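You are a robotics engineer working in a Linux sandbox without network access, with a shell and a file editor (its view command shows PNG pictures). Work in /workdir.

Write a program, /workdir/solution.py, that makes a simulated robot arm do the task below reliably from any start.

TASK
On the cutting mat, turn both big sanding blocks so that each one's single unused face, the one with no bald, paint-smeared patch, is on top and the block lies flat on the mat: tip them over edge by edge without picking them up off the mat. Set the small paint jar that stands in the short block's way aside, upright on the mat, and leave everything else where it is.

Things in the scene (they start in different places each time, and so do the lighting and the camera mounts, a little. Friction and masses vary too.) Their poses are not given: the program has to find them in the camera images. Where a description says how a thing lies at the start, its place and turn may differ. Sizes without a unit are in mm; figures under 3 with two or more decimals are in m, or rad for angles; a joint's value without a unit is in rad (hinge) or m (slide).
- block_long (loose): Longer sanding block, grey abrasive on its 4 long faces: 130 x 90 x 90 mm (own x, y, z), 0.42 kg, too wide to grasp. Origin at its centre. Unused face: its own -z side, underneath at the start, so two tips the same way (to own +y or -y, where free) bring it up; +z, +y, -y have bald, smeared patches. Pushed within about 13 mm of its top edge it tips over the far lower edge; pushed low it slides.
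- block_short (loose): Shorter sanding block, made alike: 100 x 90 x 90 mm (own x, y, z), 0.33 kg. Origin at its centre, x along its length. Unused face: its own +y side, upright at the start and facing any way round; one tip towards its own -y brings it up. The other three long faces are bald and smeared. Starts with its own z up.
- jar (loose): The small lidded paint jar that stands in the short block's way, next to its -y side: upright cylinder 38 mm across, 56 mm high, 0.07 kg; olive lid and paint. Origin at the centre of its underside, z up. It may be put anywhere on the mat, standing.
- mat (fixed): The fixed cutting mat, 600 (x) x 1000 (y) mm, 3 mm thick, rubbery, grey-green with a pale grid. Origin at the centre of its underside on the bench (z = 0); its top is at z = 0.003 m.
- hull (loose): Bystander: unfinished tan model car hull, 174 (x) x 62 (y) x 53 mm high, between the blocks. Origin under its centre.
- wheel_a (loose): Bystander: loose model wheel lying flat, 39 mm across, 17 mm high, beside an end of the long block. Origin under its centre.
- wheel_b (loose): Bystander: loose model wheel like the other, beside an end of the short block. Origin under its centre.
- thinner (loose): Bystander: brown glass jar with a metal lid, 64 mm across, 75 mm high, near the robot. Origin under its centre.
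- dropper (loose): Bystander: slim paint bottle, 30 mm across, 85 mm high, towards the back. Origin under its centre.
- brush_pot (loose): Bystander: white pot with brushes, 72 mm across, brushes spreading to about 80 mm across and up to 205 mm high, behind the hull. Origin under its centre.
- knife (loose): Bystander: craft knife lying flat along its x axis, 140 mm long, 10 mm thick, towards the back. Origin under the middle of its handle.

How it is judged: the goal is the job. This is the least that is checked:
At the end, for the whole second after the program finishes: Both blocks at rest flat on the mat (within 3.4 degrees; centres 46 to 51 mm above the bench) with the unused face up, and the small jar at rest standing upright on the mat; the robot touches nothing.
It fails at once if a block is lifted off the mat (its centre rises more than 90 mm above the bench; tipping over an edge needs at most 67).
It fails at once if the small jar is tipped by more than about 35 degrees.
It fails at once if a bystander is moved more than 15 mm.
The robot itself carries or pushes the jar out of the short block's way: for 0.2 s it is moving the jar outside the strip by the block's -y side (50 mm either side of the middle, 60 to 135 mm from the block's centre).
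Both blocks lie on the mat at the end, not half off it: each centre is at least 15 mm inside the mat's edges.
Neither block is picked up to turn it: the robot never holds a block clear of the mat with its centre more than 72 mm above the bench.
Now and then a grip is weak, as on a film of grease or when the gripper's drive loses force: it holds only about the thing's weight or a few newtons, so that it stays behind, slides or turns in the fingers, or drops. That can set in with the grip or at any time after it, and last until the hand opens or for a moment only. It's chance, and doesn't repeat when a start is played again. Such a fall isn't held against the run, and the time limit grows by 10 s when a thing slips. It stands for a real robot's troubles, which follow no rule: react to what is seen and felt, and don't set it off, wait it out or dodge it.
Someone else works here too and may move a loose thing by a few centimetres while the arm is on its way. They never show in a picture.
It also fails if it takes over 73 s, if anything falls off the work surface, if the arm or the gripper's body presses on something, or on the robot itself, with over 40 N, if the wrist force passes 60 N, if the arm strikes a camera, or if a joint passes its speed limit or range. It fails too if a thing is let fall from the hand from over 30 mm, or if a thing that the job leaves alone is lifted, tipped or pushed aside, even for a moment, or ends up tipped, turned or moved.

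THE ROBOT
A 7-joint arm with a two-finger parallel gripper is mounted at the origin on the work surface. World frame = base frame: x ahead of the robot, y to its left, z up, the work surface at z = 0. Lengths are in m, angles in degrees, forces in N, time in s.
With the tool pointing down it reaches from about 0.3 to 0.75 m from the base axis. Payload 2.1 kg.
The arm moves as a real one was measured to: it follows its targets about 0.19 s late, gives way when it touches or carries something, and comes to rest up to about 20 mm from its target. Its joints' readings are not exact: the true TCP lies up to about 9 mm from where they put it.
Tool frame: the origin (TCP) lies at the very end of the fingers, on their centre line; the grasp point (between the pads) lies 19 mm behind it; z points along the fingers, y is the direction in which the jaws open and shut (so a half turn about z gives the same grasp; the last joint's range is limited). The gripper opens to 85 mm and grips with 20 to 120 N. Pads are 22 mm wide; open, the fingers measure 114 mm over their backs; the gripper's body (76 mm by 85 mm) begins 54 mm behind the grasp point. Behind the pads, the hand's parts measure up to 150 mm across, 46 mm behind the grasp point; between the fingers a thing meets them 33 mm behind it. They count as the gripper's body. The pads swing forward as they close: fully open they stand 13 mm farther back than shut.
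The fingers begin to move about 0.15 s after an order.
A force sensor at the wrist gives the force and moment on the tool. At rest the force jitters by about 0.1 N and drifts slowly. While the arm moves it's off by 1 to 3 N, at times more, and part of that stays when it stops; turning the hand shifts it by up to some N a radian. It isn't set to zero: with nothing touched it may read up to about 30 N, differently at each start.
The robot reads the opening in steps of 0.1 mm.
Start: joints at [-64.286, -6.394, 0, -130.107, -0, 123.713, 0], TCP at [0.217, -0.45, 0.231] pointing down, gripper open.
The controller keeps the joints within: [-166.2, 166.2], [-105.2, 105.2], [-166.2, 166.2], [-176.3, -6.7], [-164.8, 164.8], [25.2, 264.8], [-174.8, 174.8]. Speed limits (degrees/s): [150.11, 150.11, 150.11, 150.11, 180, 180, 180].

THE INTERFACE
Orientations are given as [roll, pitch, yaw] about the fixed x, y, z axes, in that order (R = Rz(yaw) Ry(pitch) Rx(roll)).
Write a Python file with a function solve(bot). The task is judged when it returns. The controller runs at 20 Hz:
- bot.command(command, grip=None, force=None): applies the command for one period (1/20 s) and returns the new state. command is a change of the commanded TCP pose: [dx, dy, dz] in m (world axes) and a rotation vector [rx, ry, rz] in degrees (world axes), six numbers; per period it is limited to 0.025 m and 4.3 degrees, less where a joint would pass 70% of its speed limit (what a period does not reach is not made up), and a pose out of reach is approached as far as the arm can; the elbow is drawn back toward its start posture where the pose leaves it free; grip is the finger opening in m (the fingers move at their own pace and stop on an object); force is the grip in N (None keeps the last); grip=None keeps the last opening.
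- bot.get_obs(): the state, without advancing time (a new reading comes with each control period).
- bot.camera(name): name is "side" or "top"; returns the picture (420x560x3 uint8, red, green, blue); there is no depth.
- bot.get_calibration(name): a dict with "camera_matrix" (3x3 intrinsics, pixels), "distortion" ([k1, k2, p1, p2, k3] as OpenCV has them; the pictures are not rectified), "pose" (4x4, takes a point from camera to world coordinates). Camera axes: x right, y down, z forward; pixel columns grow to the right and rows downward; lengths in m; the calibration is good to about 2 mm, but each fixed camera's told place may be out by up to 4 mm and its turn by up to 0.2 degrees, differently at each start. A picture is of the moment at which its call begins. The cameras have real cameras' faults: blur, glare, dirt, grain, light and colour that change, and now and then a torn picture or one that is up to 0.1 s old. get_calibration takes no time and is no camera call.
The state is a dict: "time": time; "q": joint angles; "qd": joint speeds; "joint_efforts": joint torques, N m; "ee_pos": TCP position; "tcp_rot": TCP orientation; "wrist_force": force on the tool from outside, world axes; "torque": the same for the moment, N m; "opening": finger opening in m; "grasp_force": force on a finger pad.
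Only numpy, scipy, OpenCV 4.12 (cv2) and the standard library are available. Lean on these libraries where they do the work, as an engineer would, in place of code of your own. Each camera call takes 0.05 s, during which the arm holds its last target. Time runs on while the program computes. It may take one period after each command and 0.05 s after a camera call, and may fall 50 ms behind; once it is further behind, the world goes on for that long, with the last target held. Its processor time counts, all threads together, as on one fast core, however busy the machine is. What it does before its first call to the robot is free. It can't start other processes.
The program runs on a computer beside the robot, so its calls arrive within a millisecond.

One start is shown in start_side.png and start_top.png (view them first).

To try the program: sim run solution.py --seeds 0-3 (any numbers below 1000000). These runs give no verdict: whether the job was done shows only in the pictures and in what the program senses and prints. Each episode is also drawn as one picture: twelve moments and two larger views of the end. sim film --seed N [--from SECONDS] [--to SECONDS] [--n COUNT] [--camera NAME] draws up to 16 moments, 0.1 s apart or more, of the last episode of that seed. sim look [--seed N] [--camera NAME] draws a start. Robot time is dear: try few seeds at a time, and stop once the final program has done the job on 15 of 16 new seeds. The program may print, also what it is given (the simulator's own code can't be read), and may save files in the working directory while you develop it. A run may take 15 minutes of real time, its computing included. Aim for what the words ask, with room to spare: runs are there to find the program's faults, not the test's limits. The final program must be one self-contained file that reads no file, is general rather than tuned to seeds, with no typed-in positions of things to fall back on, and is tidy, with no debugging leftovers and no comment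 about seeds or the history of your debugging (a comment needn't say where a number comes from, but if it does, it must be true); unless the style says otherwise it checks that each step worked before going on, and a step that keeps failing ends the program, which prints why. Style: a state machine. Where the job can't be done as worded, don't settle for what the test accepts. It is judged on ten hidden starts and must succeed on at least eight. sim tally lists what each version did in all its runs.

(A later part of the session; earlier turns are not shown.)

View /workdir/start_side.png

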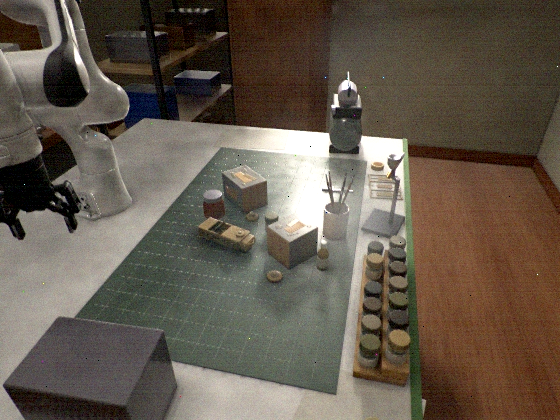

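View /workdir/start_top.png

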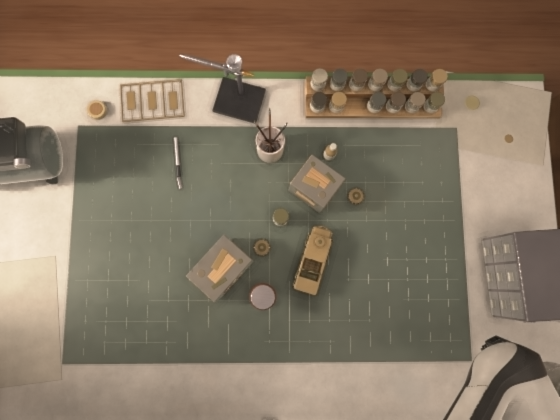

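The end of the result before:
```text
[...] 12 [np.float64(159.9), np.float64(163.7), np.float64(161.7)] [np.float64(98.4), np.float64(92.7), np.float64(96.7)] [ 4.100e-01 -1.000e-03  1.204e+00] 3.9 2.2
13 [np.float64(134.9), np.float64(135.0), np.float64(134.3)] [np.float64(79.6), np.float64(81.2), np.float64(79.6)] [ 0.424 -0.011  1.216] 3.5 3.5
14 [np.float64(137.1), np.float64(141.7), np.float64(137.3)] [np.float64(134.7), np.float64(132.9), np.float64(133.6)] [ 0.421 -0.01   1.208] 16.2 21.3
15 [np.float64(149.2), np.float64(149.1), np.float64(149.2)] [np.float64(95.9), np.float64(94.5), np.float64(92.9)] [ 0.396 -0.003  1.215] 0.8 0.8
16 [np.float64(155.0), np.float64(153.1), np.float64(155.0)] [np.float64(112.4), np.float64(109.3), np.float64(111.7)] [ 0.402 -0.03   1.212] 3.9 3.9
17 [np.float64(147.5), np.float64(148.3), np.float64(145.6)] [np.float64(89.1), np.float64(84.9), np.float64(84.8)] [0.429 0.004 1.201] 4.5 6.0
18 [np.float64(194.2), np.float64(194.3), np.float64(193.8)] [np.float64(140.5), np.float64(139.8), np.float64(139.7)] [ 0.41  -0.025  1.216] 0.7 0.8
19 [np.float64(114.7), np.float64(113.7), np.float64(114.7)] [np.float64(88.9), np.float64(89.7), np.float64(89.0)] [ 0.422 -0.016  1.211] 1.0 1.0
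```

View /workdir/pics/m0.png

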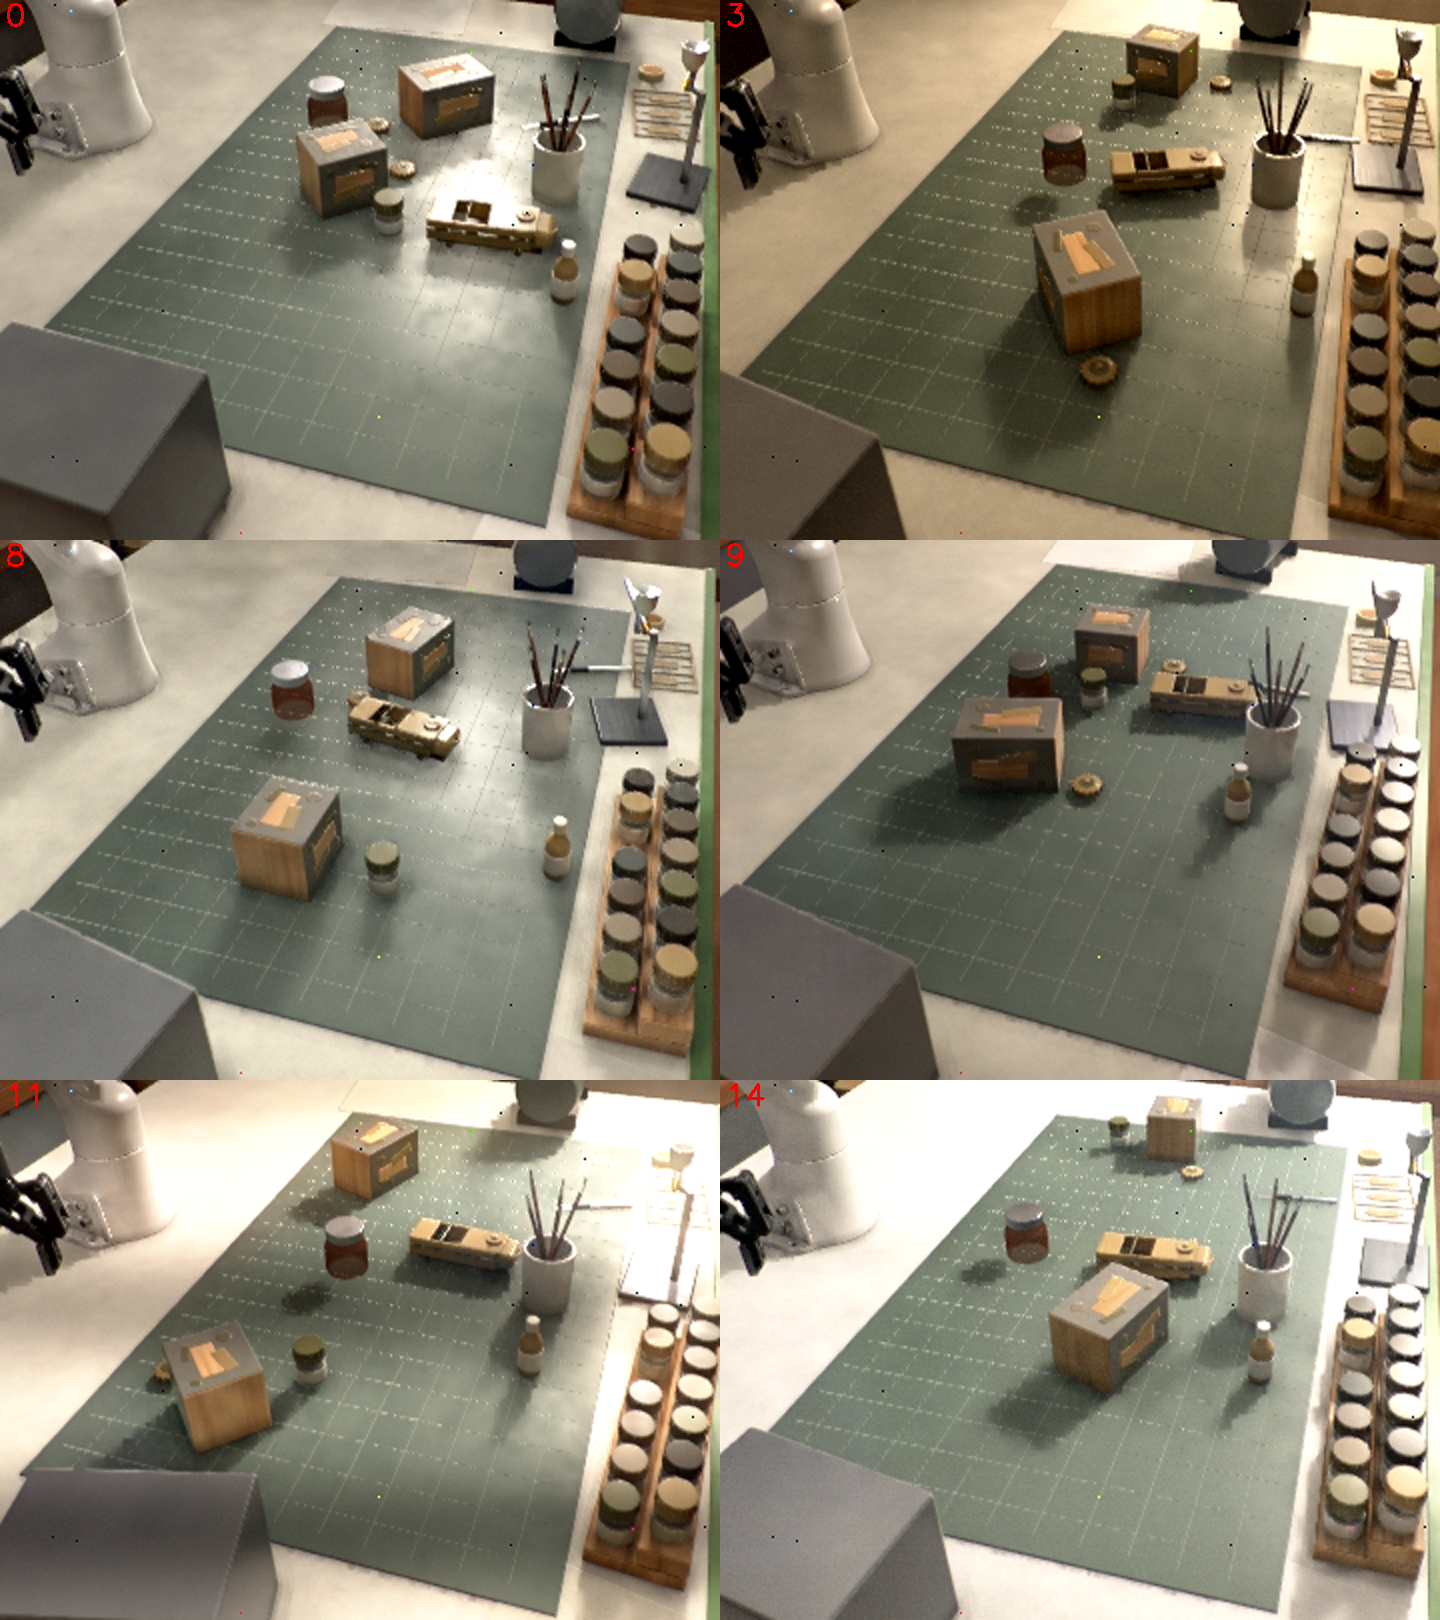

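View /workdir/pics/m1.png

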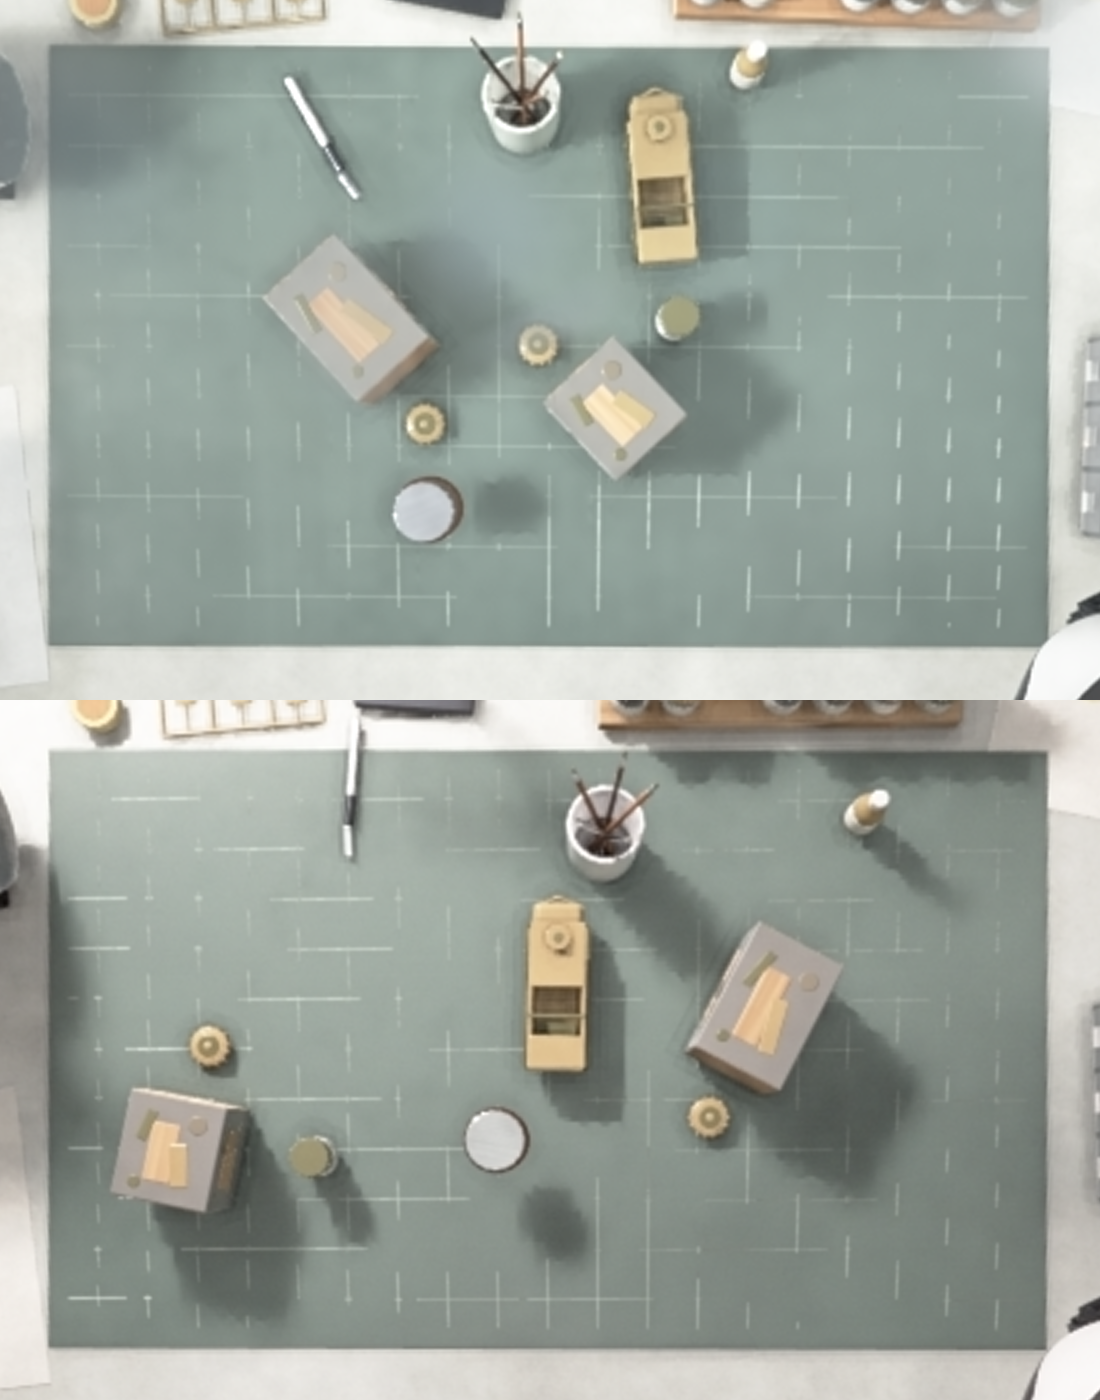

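```bash
cd /workdir; cat > feat.py <<'E'
import pickle,cv2,numpy as np
ims=[]
for s in (0,2,8,9,11,17,18):
    d=pickle.load(open(f'data/s{s}.pkl','rb'))
    im=np.mean(d['top'],0).astype('f')[100:380,60:480]
    L=np.log(cv2.GaussianBlur(im,(0,0),0.8)+4)
    a=L[...,0]-L[...,1]; b=(L[...,0]+L[...,1])/2-L[...,2]; l=L.mean(2)
    row=[np.clip(128+(x-np.median(x))*k,0,255) for x,k in ((a,600),(b,400),(l,150))]
    ims.append(np.hstack(row))
cv2.imwrite('pics/m0.png',np.vstack(ims))
ims=[]
for s in (0,2,8,9,11,17,18):
    d=pickle.load(open(f'data/s{s}.pkl','rb'))
    im=np.mean(d['side'],0).astype('f')[130:410,30:450]
    L=np.log(cv2.GaussianBlur(im,(0,0),0.8)+4)
    a=L[...,0]-L[...,1]; b=(L[...,0]+L[...,1])/2-L[...,2]; l=L.mean(2)
    row=[np.clip(128+(x-np.median(x[100:220,170:300]))*k,0,255) for x,k in ((a,600),(b,400),(l,100))]
    ims.append(np.hstack(row))
cv2.imwrite('pics/m1.png',np.vstack(ims))
E
python3 feat.py
```

View /workdir/pics/m0.png

View /workdir/pics/m1.png

```text
[ WARN:0@0.264] global loadsave.cpp:1063 imwrite_ Unsupported depth image for selected encoder is fallbacked to CV_8U.
```

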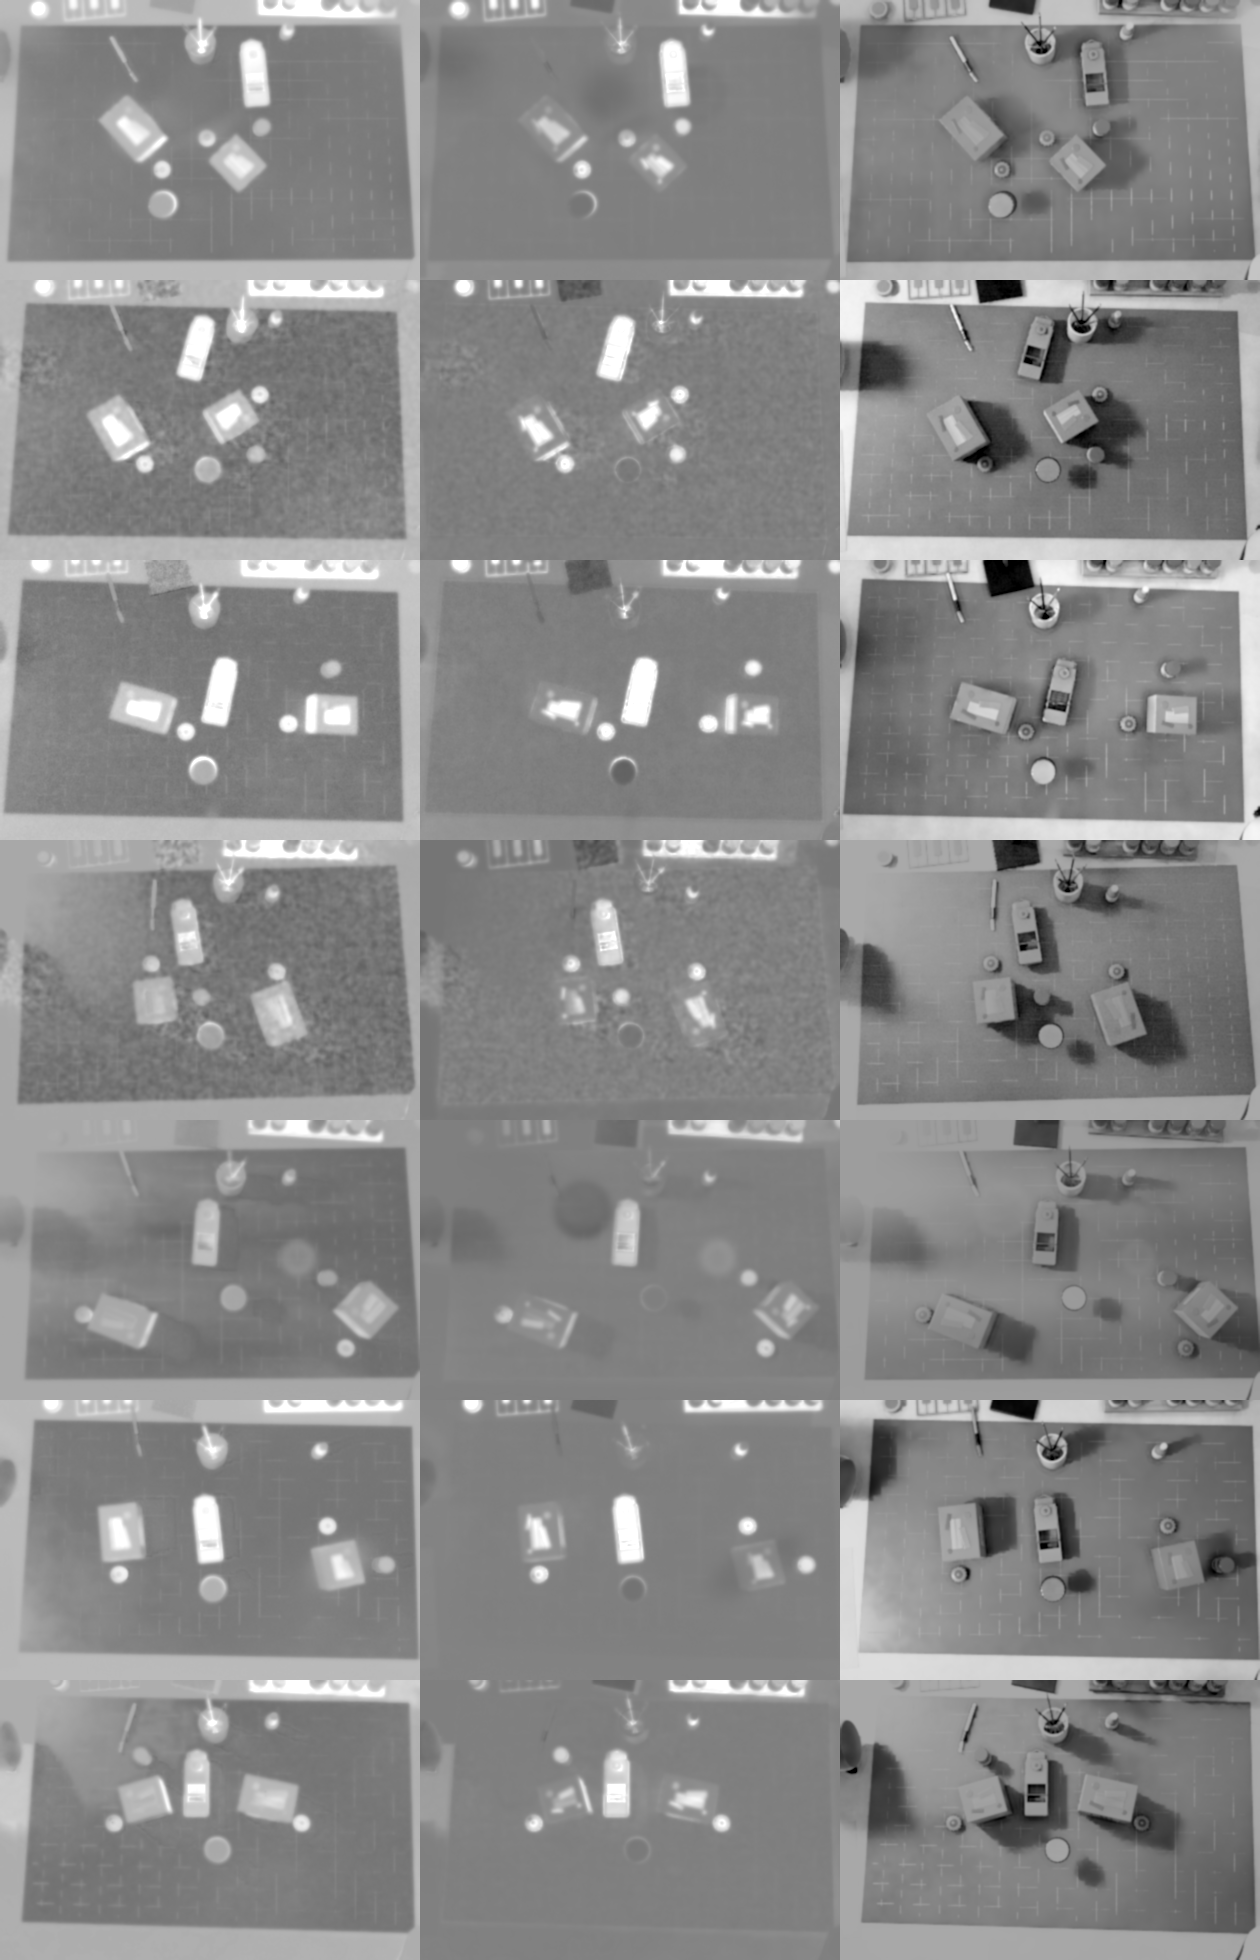

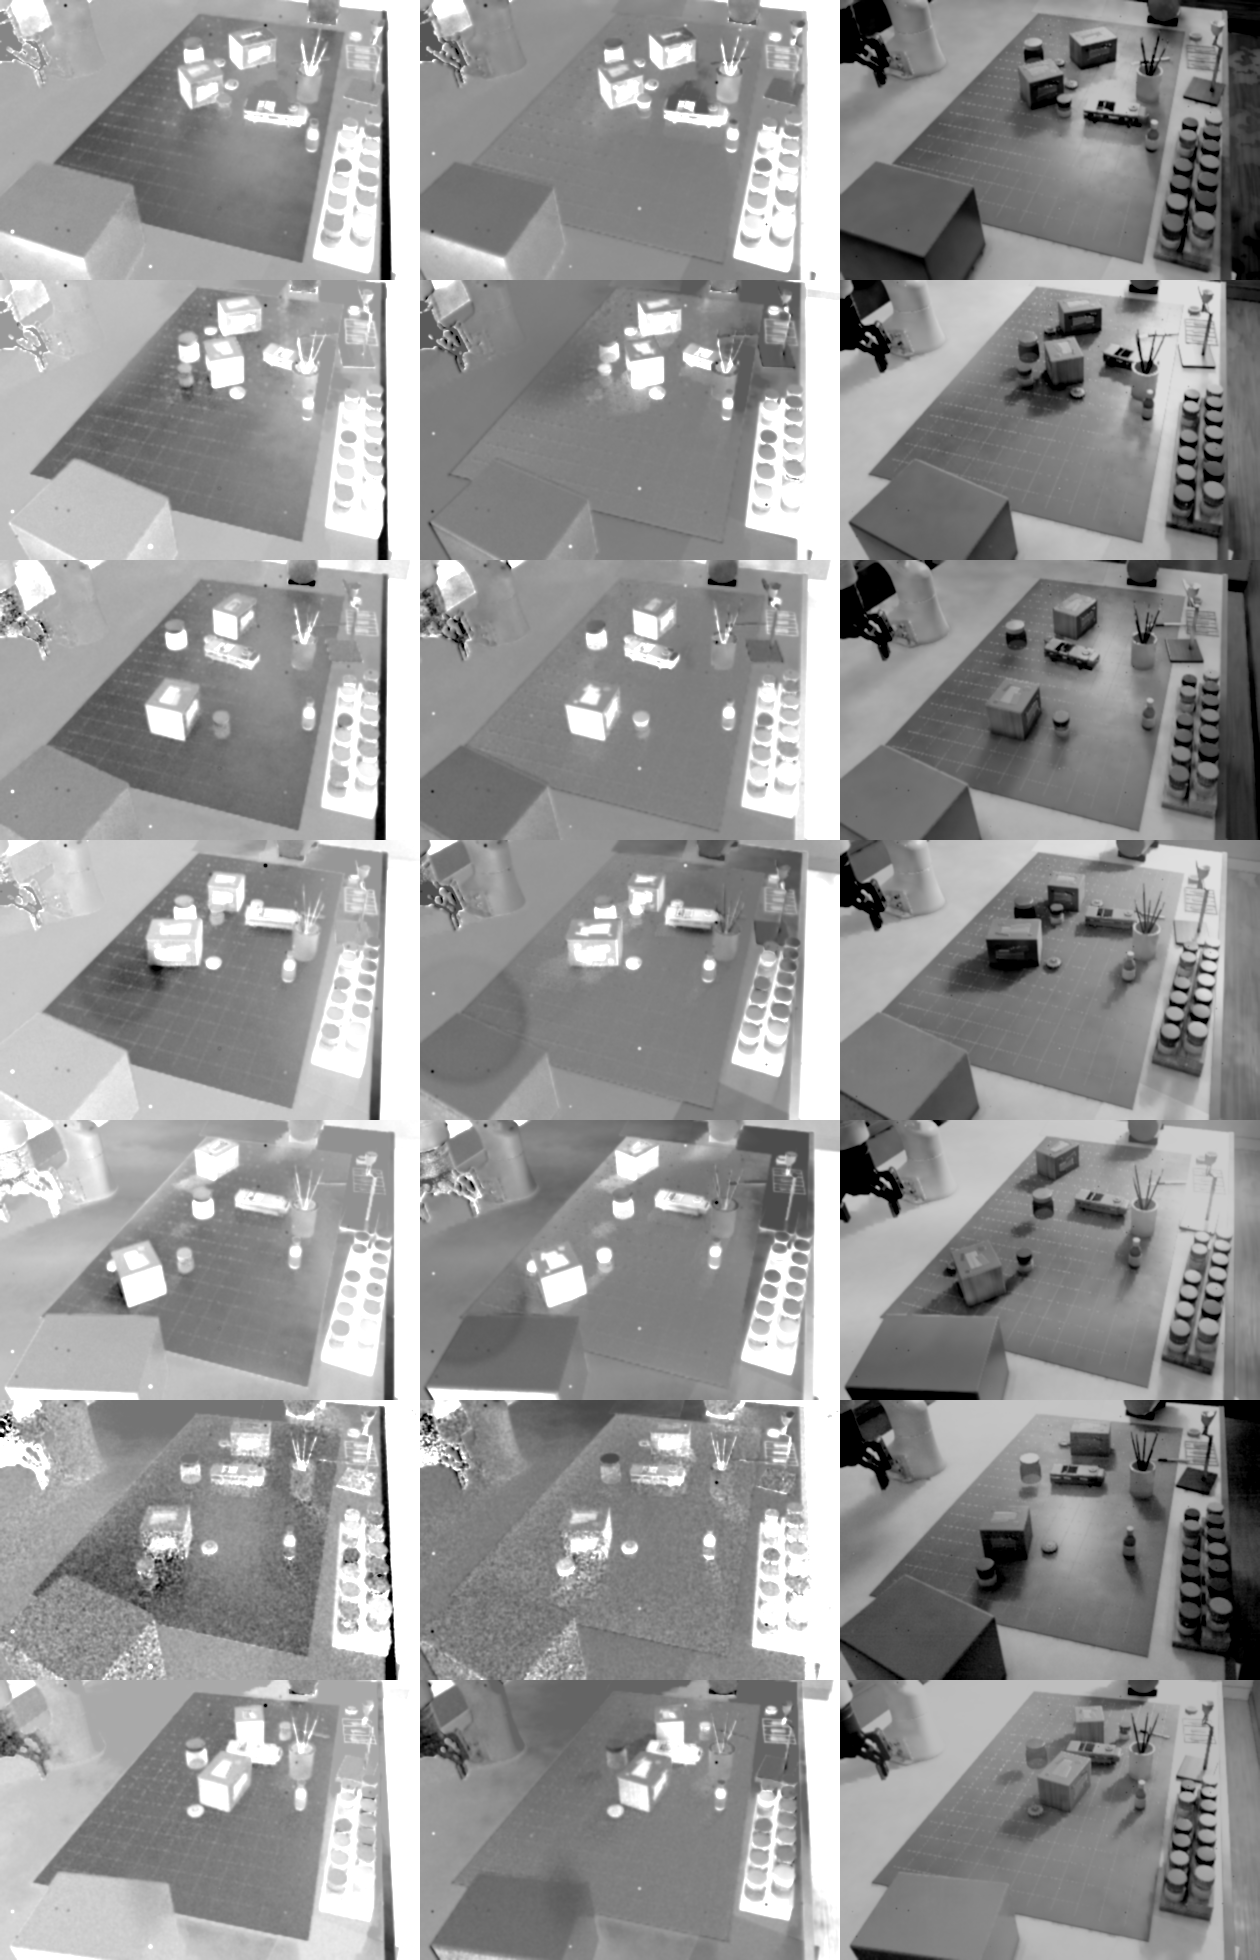

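```bash
cd /workdir; cat > dyn.py <<'E'
import numpy as np, pickle
from scipy.spatial.transform import Rotation as R
def solve(bot):
    log=[]; o=bot.get_obs()
    st={'p':np.array([0.217,-0.45,0.231]),'yaw':-64.286}
    def step(p,yaw,grip=None):
        o=bot.command([*(p-st['p']),0,0,yaw-st['yaw']],grip); st['p']=p;st['yaw']=yaw
        log.append(dict(o,cmd=p,cyaw=yaw)); return o
    def go(p,yaw,T,hold,grip=None):
        p0,y0=st['p'],st['yaw'];n=int(T*20)
        for i in range(1,n+1):
            s=i/n;s=s*s*(3-2*s); step(p0+(np.array(p)-p0)*s,y0+(yaw-y0)*s,grip)
        for i in range(int(hold*20)): o=step(st['p'],yaw,grip)
    go([0.45,-0.35,0.23],-20,1.2,0.8,0.04)
    go([0.6,-0.25,0.15],-20,1,0.8)
    go([0.6,-0.25,0.18],-20,1.5,0.5)
    go([0.57,-0.25,0.18],-20,1.5,0.5)
    go([0.57,-0.22,0.18],-20,1.5,0.5)
    go([0.35,-0.35,0.12],-60,1.2,0.8)
    go([0.35,-0.35,0.03],-60,1.,0.5)
    for i in range(60):
        o=step(st['p']-[0,0,0.001],-60)
        if o['wrist_force'][2]-log[-i-2]['wrist_force'][2]>15:break
    go(st['p'],-60,0.05,0.5)
    go([0.35,-0.35,0.12],-60,1.,0.5)
    pickle.dump(log,open('data/dyn.pkl','wb'))
E
sim run dyn.py --seeds 0
cat > pl.py <<'E'
import pickle,numpy as np,sys
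L=pickle.load(open('data/dyn.pkl','rb'))
np.set_printoptions(precision=1,suppress=True,linewidth=200)
f0=L[0]['wrist_force']
for o in L[::2]: print('%.2f'%o['time'],o['cmd']*1000,(o['ee_pos']-o['cmd'])*1000,np.array([o['tcp_rot'][0]%360-180,o['tcp_rot'][1],o['tcp_rot'][2]-o['cyaw']]),o['wrist_force']-f0,round(o['opening']*1000,1))
E
python3 pl.py
```

```text
seed 0: ran (19.05 s)
  peaks (forces smoothed over 0.04 s; joint_speed as a share of its limit): {'wrist_N': 18.65, 'joint_speed': 0.24}
seed 0 drawn, picture: /workdir/pics/film_21_0.png
1 run
0.05 [ 218.2 -449.5  231. ] [-1.4 -0.6 -2.8] [ 0.   0.3 -0.2] [0. 0. 0.] 85.4
0.15 [ 227.  -445.7  231. ] [-10.2  -4.4  -2.8] [-0.   0.4 -1.9] [-0.2 -0.   0. ] 85.4
0.25 [ 243.1 -438.8  230.9] [-24.3 -10.4  -2.7] [-0.   0.3 -4.6] [-1.  -0.4 -0.1] 73.2
0.35 [ 264.9 -429.4  230.8] [-37.8 -15.6  -2.7] [-0.1  0.4 -7. ] [-1.3  0.4  0.6] 59.0
0.45 [ 290.7 -418.4  230.7] [-47.8 -18.2  -3. ] [-0.2  0.4 -8.8] [-0.9 -0.4  0.5] 44.0
0.55 [ 319.  -406.2  230.6] [-53.7 -18.4  -3.2] [ -0.3   0.4 -10. ] [-0.9  0.2 -1.2] 40.0
0.65 [ 348.  -393.8  230.4] [-55.8 -17.7  -2.8] [ -0.4   0.4 -10.6] [-0.8  1.   0. ] 40.0
0.75 [ 376.3 -381.6  230.3] [-54.9 -16.2  -2.3] [ -0.4   0.2 -10.7] [-1.6 -0.6  0.6] 40.0
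0.85 [ 402.1 -370.6  230.2] [-51.4 -14.1  -1.9] [ -0.4  -0.  -10.2] [ 0.1 -0.6  0.1] 40.0
0.95 [ 423.9 -361.2  230.1] [-44.9 -11.   -1.9] [-0.2 -0.3 -9.2] [-0.4 -0.4 -0.5] 40.0
1.05 [ 440.  -354.3  230. ] [-35.2  -7.   -2.4] [-0.  -0.6 -7.7] [0.2 0.5 0.2] 40.0
1.15 [ 448.8 -350.5  230. ] [-22.5  -2.4  -3.3] [ 0.1 -0.8 -5.5] [ 0.8  0.5 -0.1] 40.0
1.25 [ 450. -350.  230.] [-8.1  2.4 -4.6] [ 0.1 -1.  -3.1] [0.4 0.5 0.1] 40.0
1.35 [ 450. -350.  230.] [ 0.3  4.5 -6. ] [ 0.2 -0.9 -1.7] [ 0.2  0.6 -0.6] 40.0
1.45 [ 450. -350.  230.] [ 2.7  4.  -6.9] [ 0.3 -0.9 -1.2] [-0.1 -0.  -0.2] 40.0
1.55 [ 450. -350.  230.] [ 2.4  2.5 -7. ] [ 0.3 -0.9 -1. ] [-0.4  0.  -0.2] 40.0
1.65 [ 450. -350.  230.] [ 1.6  1.2 -6.7] [ 0.3 -0.8 -1. ] [-0.3  0.2 -0.1] 40.0
1.75 [ 450. -350.  230.] [ 1.3  0.6 -6.5] [ 0.2 -0.8 -0.9] [-0.2  0.1 -0.4] 40.0
1.85 [ 450. -350.  230.] [ 1.3  0.6 -6.4] [ 0.2 -0.8 -0.9] [-0.2  0.3 -0.3] 40.0
1.95 [ 450. -350.  230.] [ 1.5  0.8 -6.5] [ 0.2 -0.8 -0.9] [-0.1  0.2 -0.3] 40.0
2.05 [ 451.1 -349.3  229.4] [ 0.5  0.2 -5.9] [ 0.1 -0.8 -0.9] [-0.2  0.1 -0.4] 40.0
2.15 [ 459.1 -343.9  225.1] [-7.4 -5.  -1.7] [ 0.1 -0.8 -0.8] [-0.6  0.1 -0.5] 40.0
2.25 [ 473.4 -334.4  217.5] [-20.1 -12.5   5.4] [ 0.1 -0.8 -0.6] [-1.2 -0.6  0.5] 40.0
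2.35 [ 492.3 -321.8  207.5] [-33.1 -18.8  12.8] [ 0.3 -0.6  0.1] [-1.3 -0.8  0.1] 40.0
2.45 [ 513.8 -307.5  196. ] [-43.4 -21.9  18.7] [ 0.5 -0.2  0.4] [-1.4 -0.1  0.1] 40.0
2.55 [ 536.2 -292.5  184. ] [-49.2 -22.5  22.1] [0.6 0.2 0.5] [-1.1 -0.4  0.3] 40.0
2.65 [ 557.7 -278.2  172.5] [-49.6 -20.8  22.6] [0.5 0.3 0.6] [-0.4 -0.1  0.2] 40.0
2.75 [ 576.6 -265.6  162.5] [-46.3 -16.9  20.3] [0.5 0.4 0.7] [ 0.2  0.9 -0.9] 40.0
2.85 [ 590.9 -256.1  154.9] [-39.7 -11.5  15.4] [0.5 0.6 0.8] [ 0.2 -0.2  0.2] 40.0
2.95 [ 598.9 -250.7  150.6] [-29.6  -4.5   8.5] [0.6 0.7 0.9] [ 0.5  0.6 -0. ] 40.0
3.05 [ 600. -250.  150.] [-16.8   3.6   0.3] [0.7 0.9 1. ] [ 0.5  0.2 -0.2] 40.0
3.15 [ 600. -250.  150.] [-8.4  8.1 -5.2] [0.8 0.9 1. ] [ 0.5  0.7 -0.9] 40.0
3.25 [ 600. -250.  150.] [-5.1  7.6 -7.2] [0.9 0.9 1. ] [ 0.   0.2 -0.2] 40.0
3.35 [ 600. -250.  150.] [-4.7  4.6 -6.6] [0.7 0.8 0.8] [-0.8 -0.4  0.2] 40.0
3.45 [ 600. -250.  150.] [-4.6  1.9 -5.6] [0.6 0.6 0.7] [-0.8 -0.1  0.2] 40.0
3.55 [ 600. -250.  150.] [-4.5  0.7 -5.3] [0.5 0.6 0.6] [-0.6 -0.1 -0.1] 40.0
3.65 [ 600. -250.  150.] [-4.5  0.5 -5.3] [0.3 0.6 0.6] [-0.7  0.1 -0.3] 40.0
3.75 [ 600. -250.  150.] [-4.4  0.6 -5.5] [0.2 0.6 0.7] [-0.5  0.2 -0.4] 40.0
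3.85 [ 600.  -250.   150.1] [-4.5  0.6 -5.7] [0.1 0.6 0.7] [-0.5  0.1 -0.2] 40.0
3.95 [ 600.  -250.   150.8] [-4.5  0.4 -6.5] [-0.   0.6  0.7] [-0.6  0.2 -0.2] 40.0
4.05 [ 600.  -250.   152.2] [-4.5 -0.  -7.8] [-0.1  0.6  0.7] [-0.6  0.2 -0.2] 40.0
4.15 [ 600.  -250.   154.1] [-4.2 -0.6 -9.3] [-0.2  0.6  0.7] [-0.6  0.2 -0.2] 40.0
4.25 [ 600.  -250.   156.5] [ -3.5  -1.3 -10.9] [-0.3  0.5  0.7] [-0.3 -0.1  0. ] 40.0
4.35 [ 600.  -250.   159.1] [ -2.4  -1.8 -12.4] [-0.4  0.3  0.6] [-0.6 -0.2 -0.5] 40.0
4.45 [ 600. -250.  162.] [ -1.1  -2.3 -13.8] [-0.4  0.1  0.6] [-0.3  0.2 -0.4] 40.0
4.55 [ 600. -250.  165.] [  0.5  -2.8 -15.2] [-0.4 -0.1  0.5] [-0.3  0.3 -0.3] 40.0
4.65 [ 600. -250.  168.] [  2.   -3.4 -16.2] [-0.4 -0.3  0.5] [-0.4  0.  -0.4] 40.0
4.75 [ 600.  -250.   170.9] [  3.1  -3.8 -16.8] [-0.4 -0.5  0.4] [-0.5 -0.4 -0. ] 40.0
4.85 [ 600.  -250.   173.5] [  3.5  -4.  -16.7] [-0.4 -0.6  0.3] [-0.4 -0.3 -0.4] 40.0
4.95 [ 600.  -250.   175.9] [  3.6  -4.1 -16. ] [-0.5 -0.6  0.3] [-0.3  0.2 -0.3] 40.0
5.05 [ 600.  -250.   177.8] [  3.7  -4.1 -14.9] [-0.5 -0.6  0.2] [-0.5 -0.1 -0.1] 40.0
5.15 [ 600.  -250.   179.2] [  3.6  -4.1 -13.7] [-0.5 -0.6  0.2] [-1.  -0.2 -0.3] 40.0
5.25 [ 600.  -250.   179.9] [  3.6  -4.1 -12.5] [-0.5 -0.6  0.1] [-0.6 -0.5  0.1] 40.0
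5.35 [ 600. -250.  180.] [  3.6  -4.1 -11.3] [-0.5 -0.7  0.1] [-0.4  0.2  0.1] 40.0
5.45 [ 600. -250.  180.] [  3.6  -4.1 -10.7] [-0.5 -0.7  0. ] [-0.5  0.   0. ] 40.0
5.55 [ 600. -250.  180.] [  3.6  -4.1 -10.6] [-0.6 -0.7  0. ] [-0.4 -0.1 -0. ] 40.0
5.65 [ 600. -250.  180.] [  3.5  -4.1 -10.7] [-0.6 -0.6 -0. ] [-0.6  0.  -0.1] 40.0
5.75 [ 600. -250.  180.] [  3.5  -4.  -10.8] [-0.6 -0.6 -0.1] [-0.4 -0.1 -0.2] 40.0
5.85 [ 599.9 -250.   180. ] [  3.6  -4.1 -10.8] [-0.6 -0.6 -0.1] [-0.4 -0.  -0.2] 40.0
5.95 [ 599.2 -250.   180. ] [  4.3  -4.1 -10.8] [-0.6 -0.6 -0.1] [-0.3 -0.  -0.1] 40.0
6.05 [ 597.8 -250.   180. ] [  5.7  -4.1 -10.9] [-0.6 -0.6 -0.1] [-0.4 -0.  -0.1] 40.0
6.15 [ 595.9 -250.   180. ] [  7.5  -4.4 -10.8] [-0.6 -0.6 -0.2] [-0.3  0.1 -0.3] 40.0
6.25 [ 593.5 -250.   180. ] [  9.6  -4.9 -10.6] [-0.6 -0.6 -0.3] [-0.5  0.  -0.2] 40.0
6.35 [ 590.9 -250.   180. ] [ 11.9  -5.5 -10.2] [-0.6 -0.6 -0.4] [-0.4  0.1  0.1] 40.0
6.45 [ 588. -250.  180.] [14.2 -6.3 -9.6] [-0.6 -0.6 -0.4] [-0.3  0.1 -0. ] 40.0
6.55 [ 585. -250.  180.] [15.5 -6.8 -9.3] [-0.6 -0.6 -0.5] [-0.6 -0.2 -0. ] 40.0
6.65 [ 582. -250.  180.] [15.7 -7.  -9.3] [-0.6 -0.4 -0.5] [-0.1 -0.  -0.2] 40.0
6.75 [ 579.1 -250.   180. ] [15.2 -6.8 -9.2] [-0.7 -0.3 -0.5] [-0.4  0.   0.1] 40.0
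6.85 [ 576.5 -250.   180. ] [14.3 -6.6 -9. ] [-0.7 -0.1 -0.5] [-0.  -0.   0.1] 40.0
6.95 [ 574.1 -250.   180. ] [13.2 -6.3 -8.7] [-0.7  0.  -0.5] [-0.6  0.   0.3] 40.0
7.05 [ 572.2 -250.   180. ] [11.9 -6.1 -8.3] [-0.7  0.2 -0.5] [-0.5 -0.3  0.1] 40.0
7.15 [ 570.8 -250.   180. ] [10.4 -5.8 -8. ] [-0.7  0.3 -0.5] [-0.4  0.2  0.3] 40.0
7.25 [ 570.1 -250.   180. ] [ 8.7 -5.6 -7.8] [-0.7  0.4 -0.5] [-0.5  0.1 -0.4] 40.0
7.35 [ 570. -250.  180.] [ 7.  -5.4 -7.7] [-0.7  0.5 -0.5] [-0.3 -0.   0.1] 40.0
7.45 [ 570. -250.  180.] [ 5.9 -5.2 -7.5] [-0.7  0.5 -0.5] [-0.4 -0.1 -0.2] 40.0
7.55 [ 570. -250.  180.] [ 5.4 -5.1 -7.4] [-0.7  0.6 -0.5] [-0.2  0.1 -0. ] 40.0
7.65 [ 570. -250.  180.] [ 5.3 -5.1 -7.5] [-0.7  0.6 -0.5] [-0.2 -0.  -0.1] 40.0
7.75 [ 570. -250.  180.] [ 5.3 -5.  -7.5] [-0.7  0.6 -0.5] [-0.2  0.1 -0.2] 40.0
7.85 [ 570.  -249.9  180. ] [ 5.3 -5.  -7.6] [-0.7  0.6 -0.5] [-0.2  0.1 -0.2] 40.0
7.95 [ 570.  -249.2  180. ] [ 5.3 -5.7 -7.6] [-0.7  0.6 -0.5] [-0.1  0.2 -0.1] 40.0
8.05 [ 570.  -247.8  180. ] [ 5.3 -6.9 -7.6] [-0.7  0.6 -0.5] [-0.1  0.2 -0.2] 40.0
8.15 [ 570.  -245.9  180. ] [ 5.3 -8.1 -7.7] [-0.7  0.6 -0.5] [-0.4 -0.  -0. ] 40.0
8.25 [ 570.  -243.5  180. ] [ 5.4 -9.  -7.8] [-0.6  0.7 -0.4] [-0.4 -0.4  0.1] 40.0
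8.35 [ 570.  -240.9  180. ] [ 5.4 -9.7 -7.9] [-0.6  0.7 -0.2] [-0.7 -0.5  0.3] 40.0
8.45 [ 570. -238.  180.] [  5.3 -10.1  -7.8] [-0.6  0.7 -0. ] [-0.7 -0.   0.2] 40.0
8.55 [ 570. -235.  180.] [  5.2 -10.2  -7.8] [-0.6  0.8  0.2] [-0.4 -0.  -0.2] 40.0
8.65 [ 570. -232.  180.] [  5.  -10.3  -7.6] [-0.5  0.9  0.4] [-0.5 -0.6 -0.3] 40.0
8.75 [ 570.  -229.1  180. ] [  4.7 -10.3  -7.5] [-0.5  0.9  0.6] [-0.1  0.1 -0.1] 40.0
8.85 [ 570.  -226.5  180. ] [  4.5 -10.   -7.4] [-0.5  1.   0.8] [-0.7  0.2 -0.3] 40.0
8.95 [ 570.  -224.1  180. ] [ 4.2 -9.5 -7.3] [-0.5  1.   1. ] [-1.1 -0.3 -0.1] 40.0
9.05 [ 570.  -222.2  180. ] [ 3.9 -8.8 -7.2] [-0.4  1.1  1.2] [-0.8 -0.4 -0.1] 40.0
9.15 [ 570.  -220.8  180. ] [ 3.6 -8.  -7.1] [-0.4  1.1  1.3] [-0.3  0.   0. ] 40.0
9.25 [ 570.  -220.1  180. ] [ 3.4 -6.8 -7.1] [-0.4  1.2  1.3] [-0.5  0.   0.2] 40.0
9.35 [ 570. -220.  180.] [ 3.2 -5.6 -7. ] [-0.4  1.2  1.3] [-0.2  0.1 -0.1] 40.0
9.45 [ 570. -220.  180.] [ 3.1 -4.9 -6.9] [-0.4  1.2  1.3] [-0.4  0.1 -0.1] 40.0
9.55 [ 570. -220.  180.] [ 3.  -4.7 -6.9] [-0.4  1.2  1.3] [-0.4 -0.1 -0.1] 40.0
9.65 [ 570. -220.  180.] [ 3.  -4.7 -6.9] [-0.4  1.2  1.3] [-0.4 -0.3  0. ] 40.0
9.75 [ 570. -220.  180.] [ 2.9 -4.7 -7. ] [-0.4  1.2  1.3] [-0.5 -0.3 -0.1] 40.0
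9.85 [ 568.9 -220.7  179.7] [ 4.  -4.1 -6.7] [-0.4  1.2  1.5] [-0.3 -0.1  0.1] 40.0
9.95 [ 560.5 -225.6  177.4] [12.2  0.6 -4.5] [-0.4  1.2  2.9] [-0.2  0.1  0.1] 40.0
10.05 [ 545.3 -234.6  173.3] [25.3  7.9 -1.4] [-0.4  1.2  5. ] [0.2 1.2 0.1] 40.0
10.15 [ 524.8 -246.7  167.7] [38.7 14.5  1.1] [-0.5  1.1  7. ] [ 0.6  1.4 -0.2] 40.0
10.25 [ 500.4 -261.1  161. ] [49.5 19.1  2.6] [-0.7  1.1  8.6] [-0.6  1.   0.2] 40.0
10.35 [ 473.7 -276.9  153.7] [56.3 20.8  3.5] [-0.9  1.2  9.8] [ 0.5 -0.4 -0.5] 40.0
10.45 [ 446.3 -293.1  146.3] [58.6 19.9  3.9] [-1.   1.2 10.4] [-0.1  1.  -0.5] 40.0
10.55 [ 419.6 -308.9  139. ] [56.7 17.2  4. ] [-1.1  1.2 10.4] [ 0.4 -0.3  0.5] 40.0
10.65 [ 395.2 -323.3  132.3] [51.3 13.9  3.5] [-1.2  1.2  9.9] [ 0.1 -0.9  0.6] 40.0
10.75 [ 374.7 -335.4  126.7] [43.  10.3  2.5] [-1.3  1.2  9. ] [-0.8 -1.5  0.8] 40.0
10.85 [ 359.5 -344.4  122.6] [32.4  6.3  0.6] [-1.3  1.1  7.5] [-1.4 -1.2 -0.9] 40.0
10.95 [ 351.1 -349.3  120.3] [19.6  1.3 -2.1] [-1.3  1.1  5.5] [-0.3 -1.  -0.3] 40.0
11.05 [ 350. -350.  120.] [ 5.9 -4.5 -5.3] [-1.2  1.1  3.3] [-0.4 -0.4 -0.2] 40.0
11.15 [ 350. -350.  120.] [-1.5 -6.9 -7.1] [-1.2  1.2  2. ] [-1.4 -0.3 -0.6] 40.0
11.25 [ 350. -350.  120.] [-2.8 -6.6 -7.3] [-1.2  1.2  1.5] [-0.5  0.  -0.2] 40.0
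11.35 [ 350. -350.  120.] [-1.7 -5.7 -6.9] [-1.2  1.1  1.4] [-0.4  0.1 -0.1] 40.0
11.45 [ 350. -350.  120.] [-0.5 -4.6 -6.7] [-1.1  1.1  1.4] [-0.1  0.1 -0.3] 40.0
11.55 [ 350. -350.  120.] [ 0.2 -3.9 -6.7] [-1.1  1.1  1.4] [ 0.1  0.3 -0. ] 40.0
11.65 [ 350. -350.  120.] [ 0.2 -3.8 -6.7] [-1.1  1.1  1.4] [-0.1  0.3  0. ] 40.0
11.75 [ 350. -350.  120.] [ 0.1 -4.  -6.7] [-1.1  1.1  1.3] [ 0.  -0.1 -0. ] 40.0
11.85 [ 350.  -350.   119.3] [-0.1 -4.1 -6.1] [-1.   1.1  1.3] [-0.1  0.  -0. ] 40.0
11.95 [ 350.  -350.   114.5] [-0.  -4.1 -1.3] [-1.   1.1  1.3] [ 0.2  0.  -0.2] 40.0
12.05 [ 350.  -350.   105.9] [ 0.  -4.   6.6] [-1.   1.   1.3] [-0.  -0.  -0.1] 40.0
12.15 [ 350.  -350.    94.6] [-0.4 -3.3 15.6] [-0.9  0.8  1.3] [ 0.4 -0.1  0.3] 40.0
12.25 [ 350.  -350.    81.7] [-1.2 -2.2 22.9] [-0.8  0.6  1.2] [-0.2  0.7  0.6] 40.0
12.35 [ 350.  -350.    68.3] [-1.8 -1.1 26.9] [-0.7  0.4  1.1] [0.1 0.6 0.3] 40.0
12.45 [ 350.  -350.    55.4] [-2.2 -0.3 27.2] [-0.7  0.4  1. ] [-1.   0.3  0.8] 40.0
12.55 [ 350.  -350.    44.1] [-2.5  0.2 24.4] [-0.7  0.4  0.8] [-0.3  0.7  0.5] 40.0
12.65 [ 350.  -350.    35.5] [-2.6  0.4 19. ] [-0.8  0.5  0.7] [ 0.1  0.2 -0. ] 40.0
12.75 [ 350.  -350.    30.7] [-3.1  0.9 11.3] [-0.9  0.6  0.6] [-0.7 -0.1  0.1] 40.0
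12.85 [ 350. -350.   30.] [-3.8  1.5  2.4] [-0.9  0.7  0.6] [-0.5  0.1 -0.5] 40.0
12.95 [ 350. -350.   30.] [-4.6  2.1 -3.3] [-1.   0.8  0.6] [-0.2 -0.2 -0.5] 40.0
13.05 [ 350. -350.   30.] [-4.9  2.4 -4.8] [-1.   0.9  0.5] [-0.   0.  -0.3] 40.0
13.15 [ 350. -350.   30.] [-4.7  2.2 -4.8] [-0.9  0.9  0.5] [ 0.2 -0.   0. ] 40.0
13.25 [ 350. -350.   30.] [-4.6  2.3 -4.8] [-0.9  0.9  0.5] [-0.1  0.1  0.1] 40.0
13.35 [ 350. -350.   29.] [-4.5  2.3 -3.8] [-0.8  0.9  0.5] [-0.1 -0.   0.1] 40.0
13.45 [ 350. -350.   27.] [-4.3  2.4 -1.8] [-0.8  0.9  0.5] [-0.3  0.2  0.2] 40.0
13.55 [ 350. -350.   25.] [-4.1  2.3  0.3] [-0.8  0.8  0.5] [-0.3  0.2  0. ] 40.0
13.65 [ 350. -350.   23.] [-3.8  2.2  2.2] [-0.7  0.8  0.5] [-0.2  0.   0. ] 40.0
13.75 [ 350. -350.   21.] [-3.6  2.2  3.3] [-0.7  0.7  0.5] [-0.1  0.1  0.2] 40.0
13.85 [ 350. -350.   19.] [-3.6  2.2  3.7] [-0.6  0.7  0.5] [-0.2  0.2  0.3] 40.0
13.95 [ 350. -350.   17.] [-3.7  2.3  3.6] [-0.6  0.7  0.5] [-0.7  0.2  0.2] 40.0
14.05 [ 350. -350.   15.] [-3.8  2.5  3.3] [-0.6  0.7  0.5] [-0.3  0.4  0. ] 40.0
14.15 [ 350. -350.   13.] [-4.   2.7  3. ] [-0.6  0.7  0.5] [-0.2  0.5 -0. ] 40.0
14.25 [ 350. -350.   11.] [-4.1  2.8  2.9] [-0.6  0.7  0.5] [-0.1  0.1  0. ] 40.0
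14.35 [ 350. -350.    9.] [-4.2  3.   2.9] [-0.6  0.8  0.5] [-0.   0.1 -0. ] 40.0
14.45 [ 350. -350.    7.] [-4.3  3.2  2.9] [-0.6  0.8  0.5] [-0.2  0.  -0.1] 40.0
14.55 [ 350. -350.    5.] [-4.4  3.3  3. ] [-0.6  0.8  0.5] [-0.2  0.  -0. ] 40.0
14.65 [ 350. -350.    3.] [-4.6  3.5  3.1] [-0.6  0.8  0.4] [-0.1 -0.  -0.1] 40.0
14.75 [ 350. -350.    1.] [-4.7  3.6  3.1] [-0.6  0.8  0.4] [-0.2 -0.   0. ] 40.0
14.85 [ 350. -350.   -1.] [-4.7  3.7  3.4] [-0.5  0.7  0.4] [-4.4  3.6 13.1] 40.0
14.95 [ 350. -350.   -3.] [-4.7  3.7  5.5] [-0.5  0.7  0.4] [-3.3  3.   6.9] 40.0
15.05 [ 350. -350.   -5.] [-4.6  3.7  7.5] [-0.5  0.7  0.4] [-3.3  2.9  7.6] 40.0
15.15 [ 350. -350.   -7.] [-4.6  3.7  9.5] [-0.5  0.7  0.4] [-3.6  3.   8. ] 40.0
15.25 [ 350. -350.   -9.] [-4.7  3.7 11.5] [-0.4  0.8  0.4] [-3.6  3.2  9.5] 40.0
15.35 [ 350. -350.  -11.] [-4.7  3.7 13.4] [-0.4  0.8  0.4] [-3.8  3.1 10.7] 40.0
15.45 [ 350. -350.  -13.] [-4.7  3.8 15.4] [-0.4  0.8  0.4] [-3.5  3.1 11.6] 40.0
15.55 [ 350. -350.  -15.] [-4.7  3.8 17.4] [-0.4  0.8  0.3] [-4.   3.3 12.9] 40.0
15.65 [ 350. -350.  -17.] [-4.7  3.8 19.3] [-0.4  0.8  0.3] [-4.3  3.7 14.6] 40.0
15.75 [ 350. -350.  -18.] [-4.7  3.7 20.3] [-0.4  0.8  0.3] [-4.7  4.2 16.1] 40.0
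15.85 [ 350. -350.  -18.] [-4.7  3.7 20.3] [-0.3  0.8  0.3] [-4.9  4.7 16.9] 40.0
15.95 [ 350. -350.  -18.] [-4.7  3.7 20.3] [-0.3  0.8  0.3] [-5.   4.6 16.9] 40.0
16.05 [ 350. -350.  -18.] [-4.7  3.7 20.3] [-0.3  0.8  0.3] [-5.2  4.5 17.1] 40.0
16.15 [ 350. -350.  -18.] [-4.7  3.7 20.3] [-0.3  0.8  0.3] [-5.1  4.5 17.3] 40.0
16.25 [ 350. -350.  -18.] [-4.7  3.7 20.3] [-0.3  0.8  0.3] [-4.9  4.7 17.2] 40.0
16.35 [ 350.  -350.   -14.1] [-4.7  3.7 16.4] [-0.3  0.8  0.3] [-5.1  4.7 17.5] 40.0
16.45 [ 350.  -350.    -3.6] [-4.7  3.7  5.9] [-0.3  0.8  0.3] [-5.1  4.6 17.3] 40.0
16.55 [ 350.  -350.    11.8] [-4.6  3.6 -9.3] [-0.3  0.8  0.3] [-3.5  3.3  9.1] 40.0
16.65 [ 350.  -350.    30.6] [ -4.2   3.3 -27.7] [-0.2  0.7  0.3] [-0.5  0.4 -0.5] 40.0
16.75 [ 350. -350.   51.] [ -1.2   1.1 -44.2] [-0.1  0.3  0.3] [-0.3  0.3 -1. ] 40.0
16.85 [ 350.  -350.    71.4] [  1.7  -1.  -53.9] [0.  0.1 0.3] [ 0.1 -0.1 -0.9] 40.0
16.95 [ 350.  -350.    90.2] [  4.1  -2.5 -54.7] [0.1 0.2 0.4] [ 0.1 -0.6 -0.9] 40.0
17.05 [ 350.  -350.   105.6] [  6.   -3.6 -47.7] [0.3 0.1 0.4] [ 0.6 -0.6  0.4] 40.0
17.15 [ 350.  -350.   116.1] [  6.6  -3.9 -35.8] [ 0.4 -0.   0.5] [-0.2  0.4  1.2] 40.0
17.25 [ 350. -350.  120.] [  6.3  -3.6 -21.1] [ 0.5 -0.2  0.5] [-0.3 -0.1  1.1] 40.0
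17.35 [ 350. -350.  120.] [ 6.  -3.3 -8.6] [ 0.6 -0.5  0.6] [-0.2  0.   0.8] 40.0
17.45 [ 350. -350.  120.] [ 6.  -3.5 -3.1] [ 0.7 -0.6  0.6] [-0.4 -0.1  0.6] 40.0
17.55 [ 350. -350.  120.] [ 5.8 -3.4 -2.8] [ 0.7 -0.6  0.6] [-0.2 -0.  -0.5] 40.0
17.65 [ 350. -350.  120.] [ 5.5 -3.1 -3.1] [ 0.7 -0.6  0.6] [-0.3 -0.  -0.6] 40.0
17.75 [ 350. -350.  120.] [ 5.4 -2.9 -3.3] [ 0.7 -0.5  0.6] [-0.4  0.1 -0.4] 40.0
```

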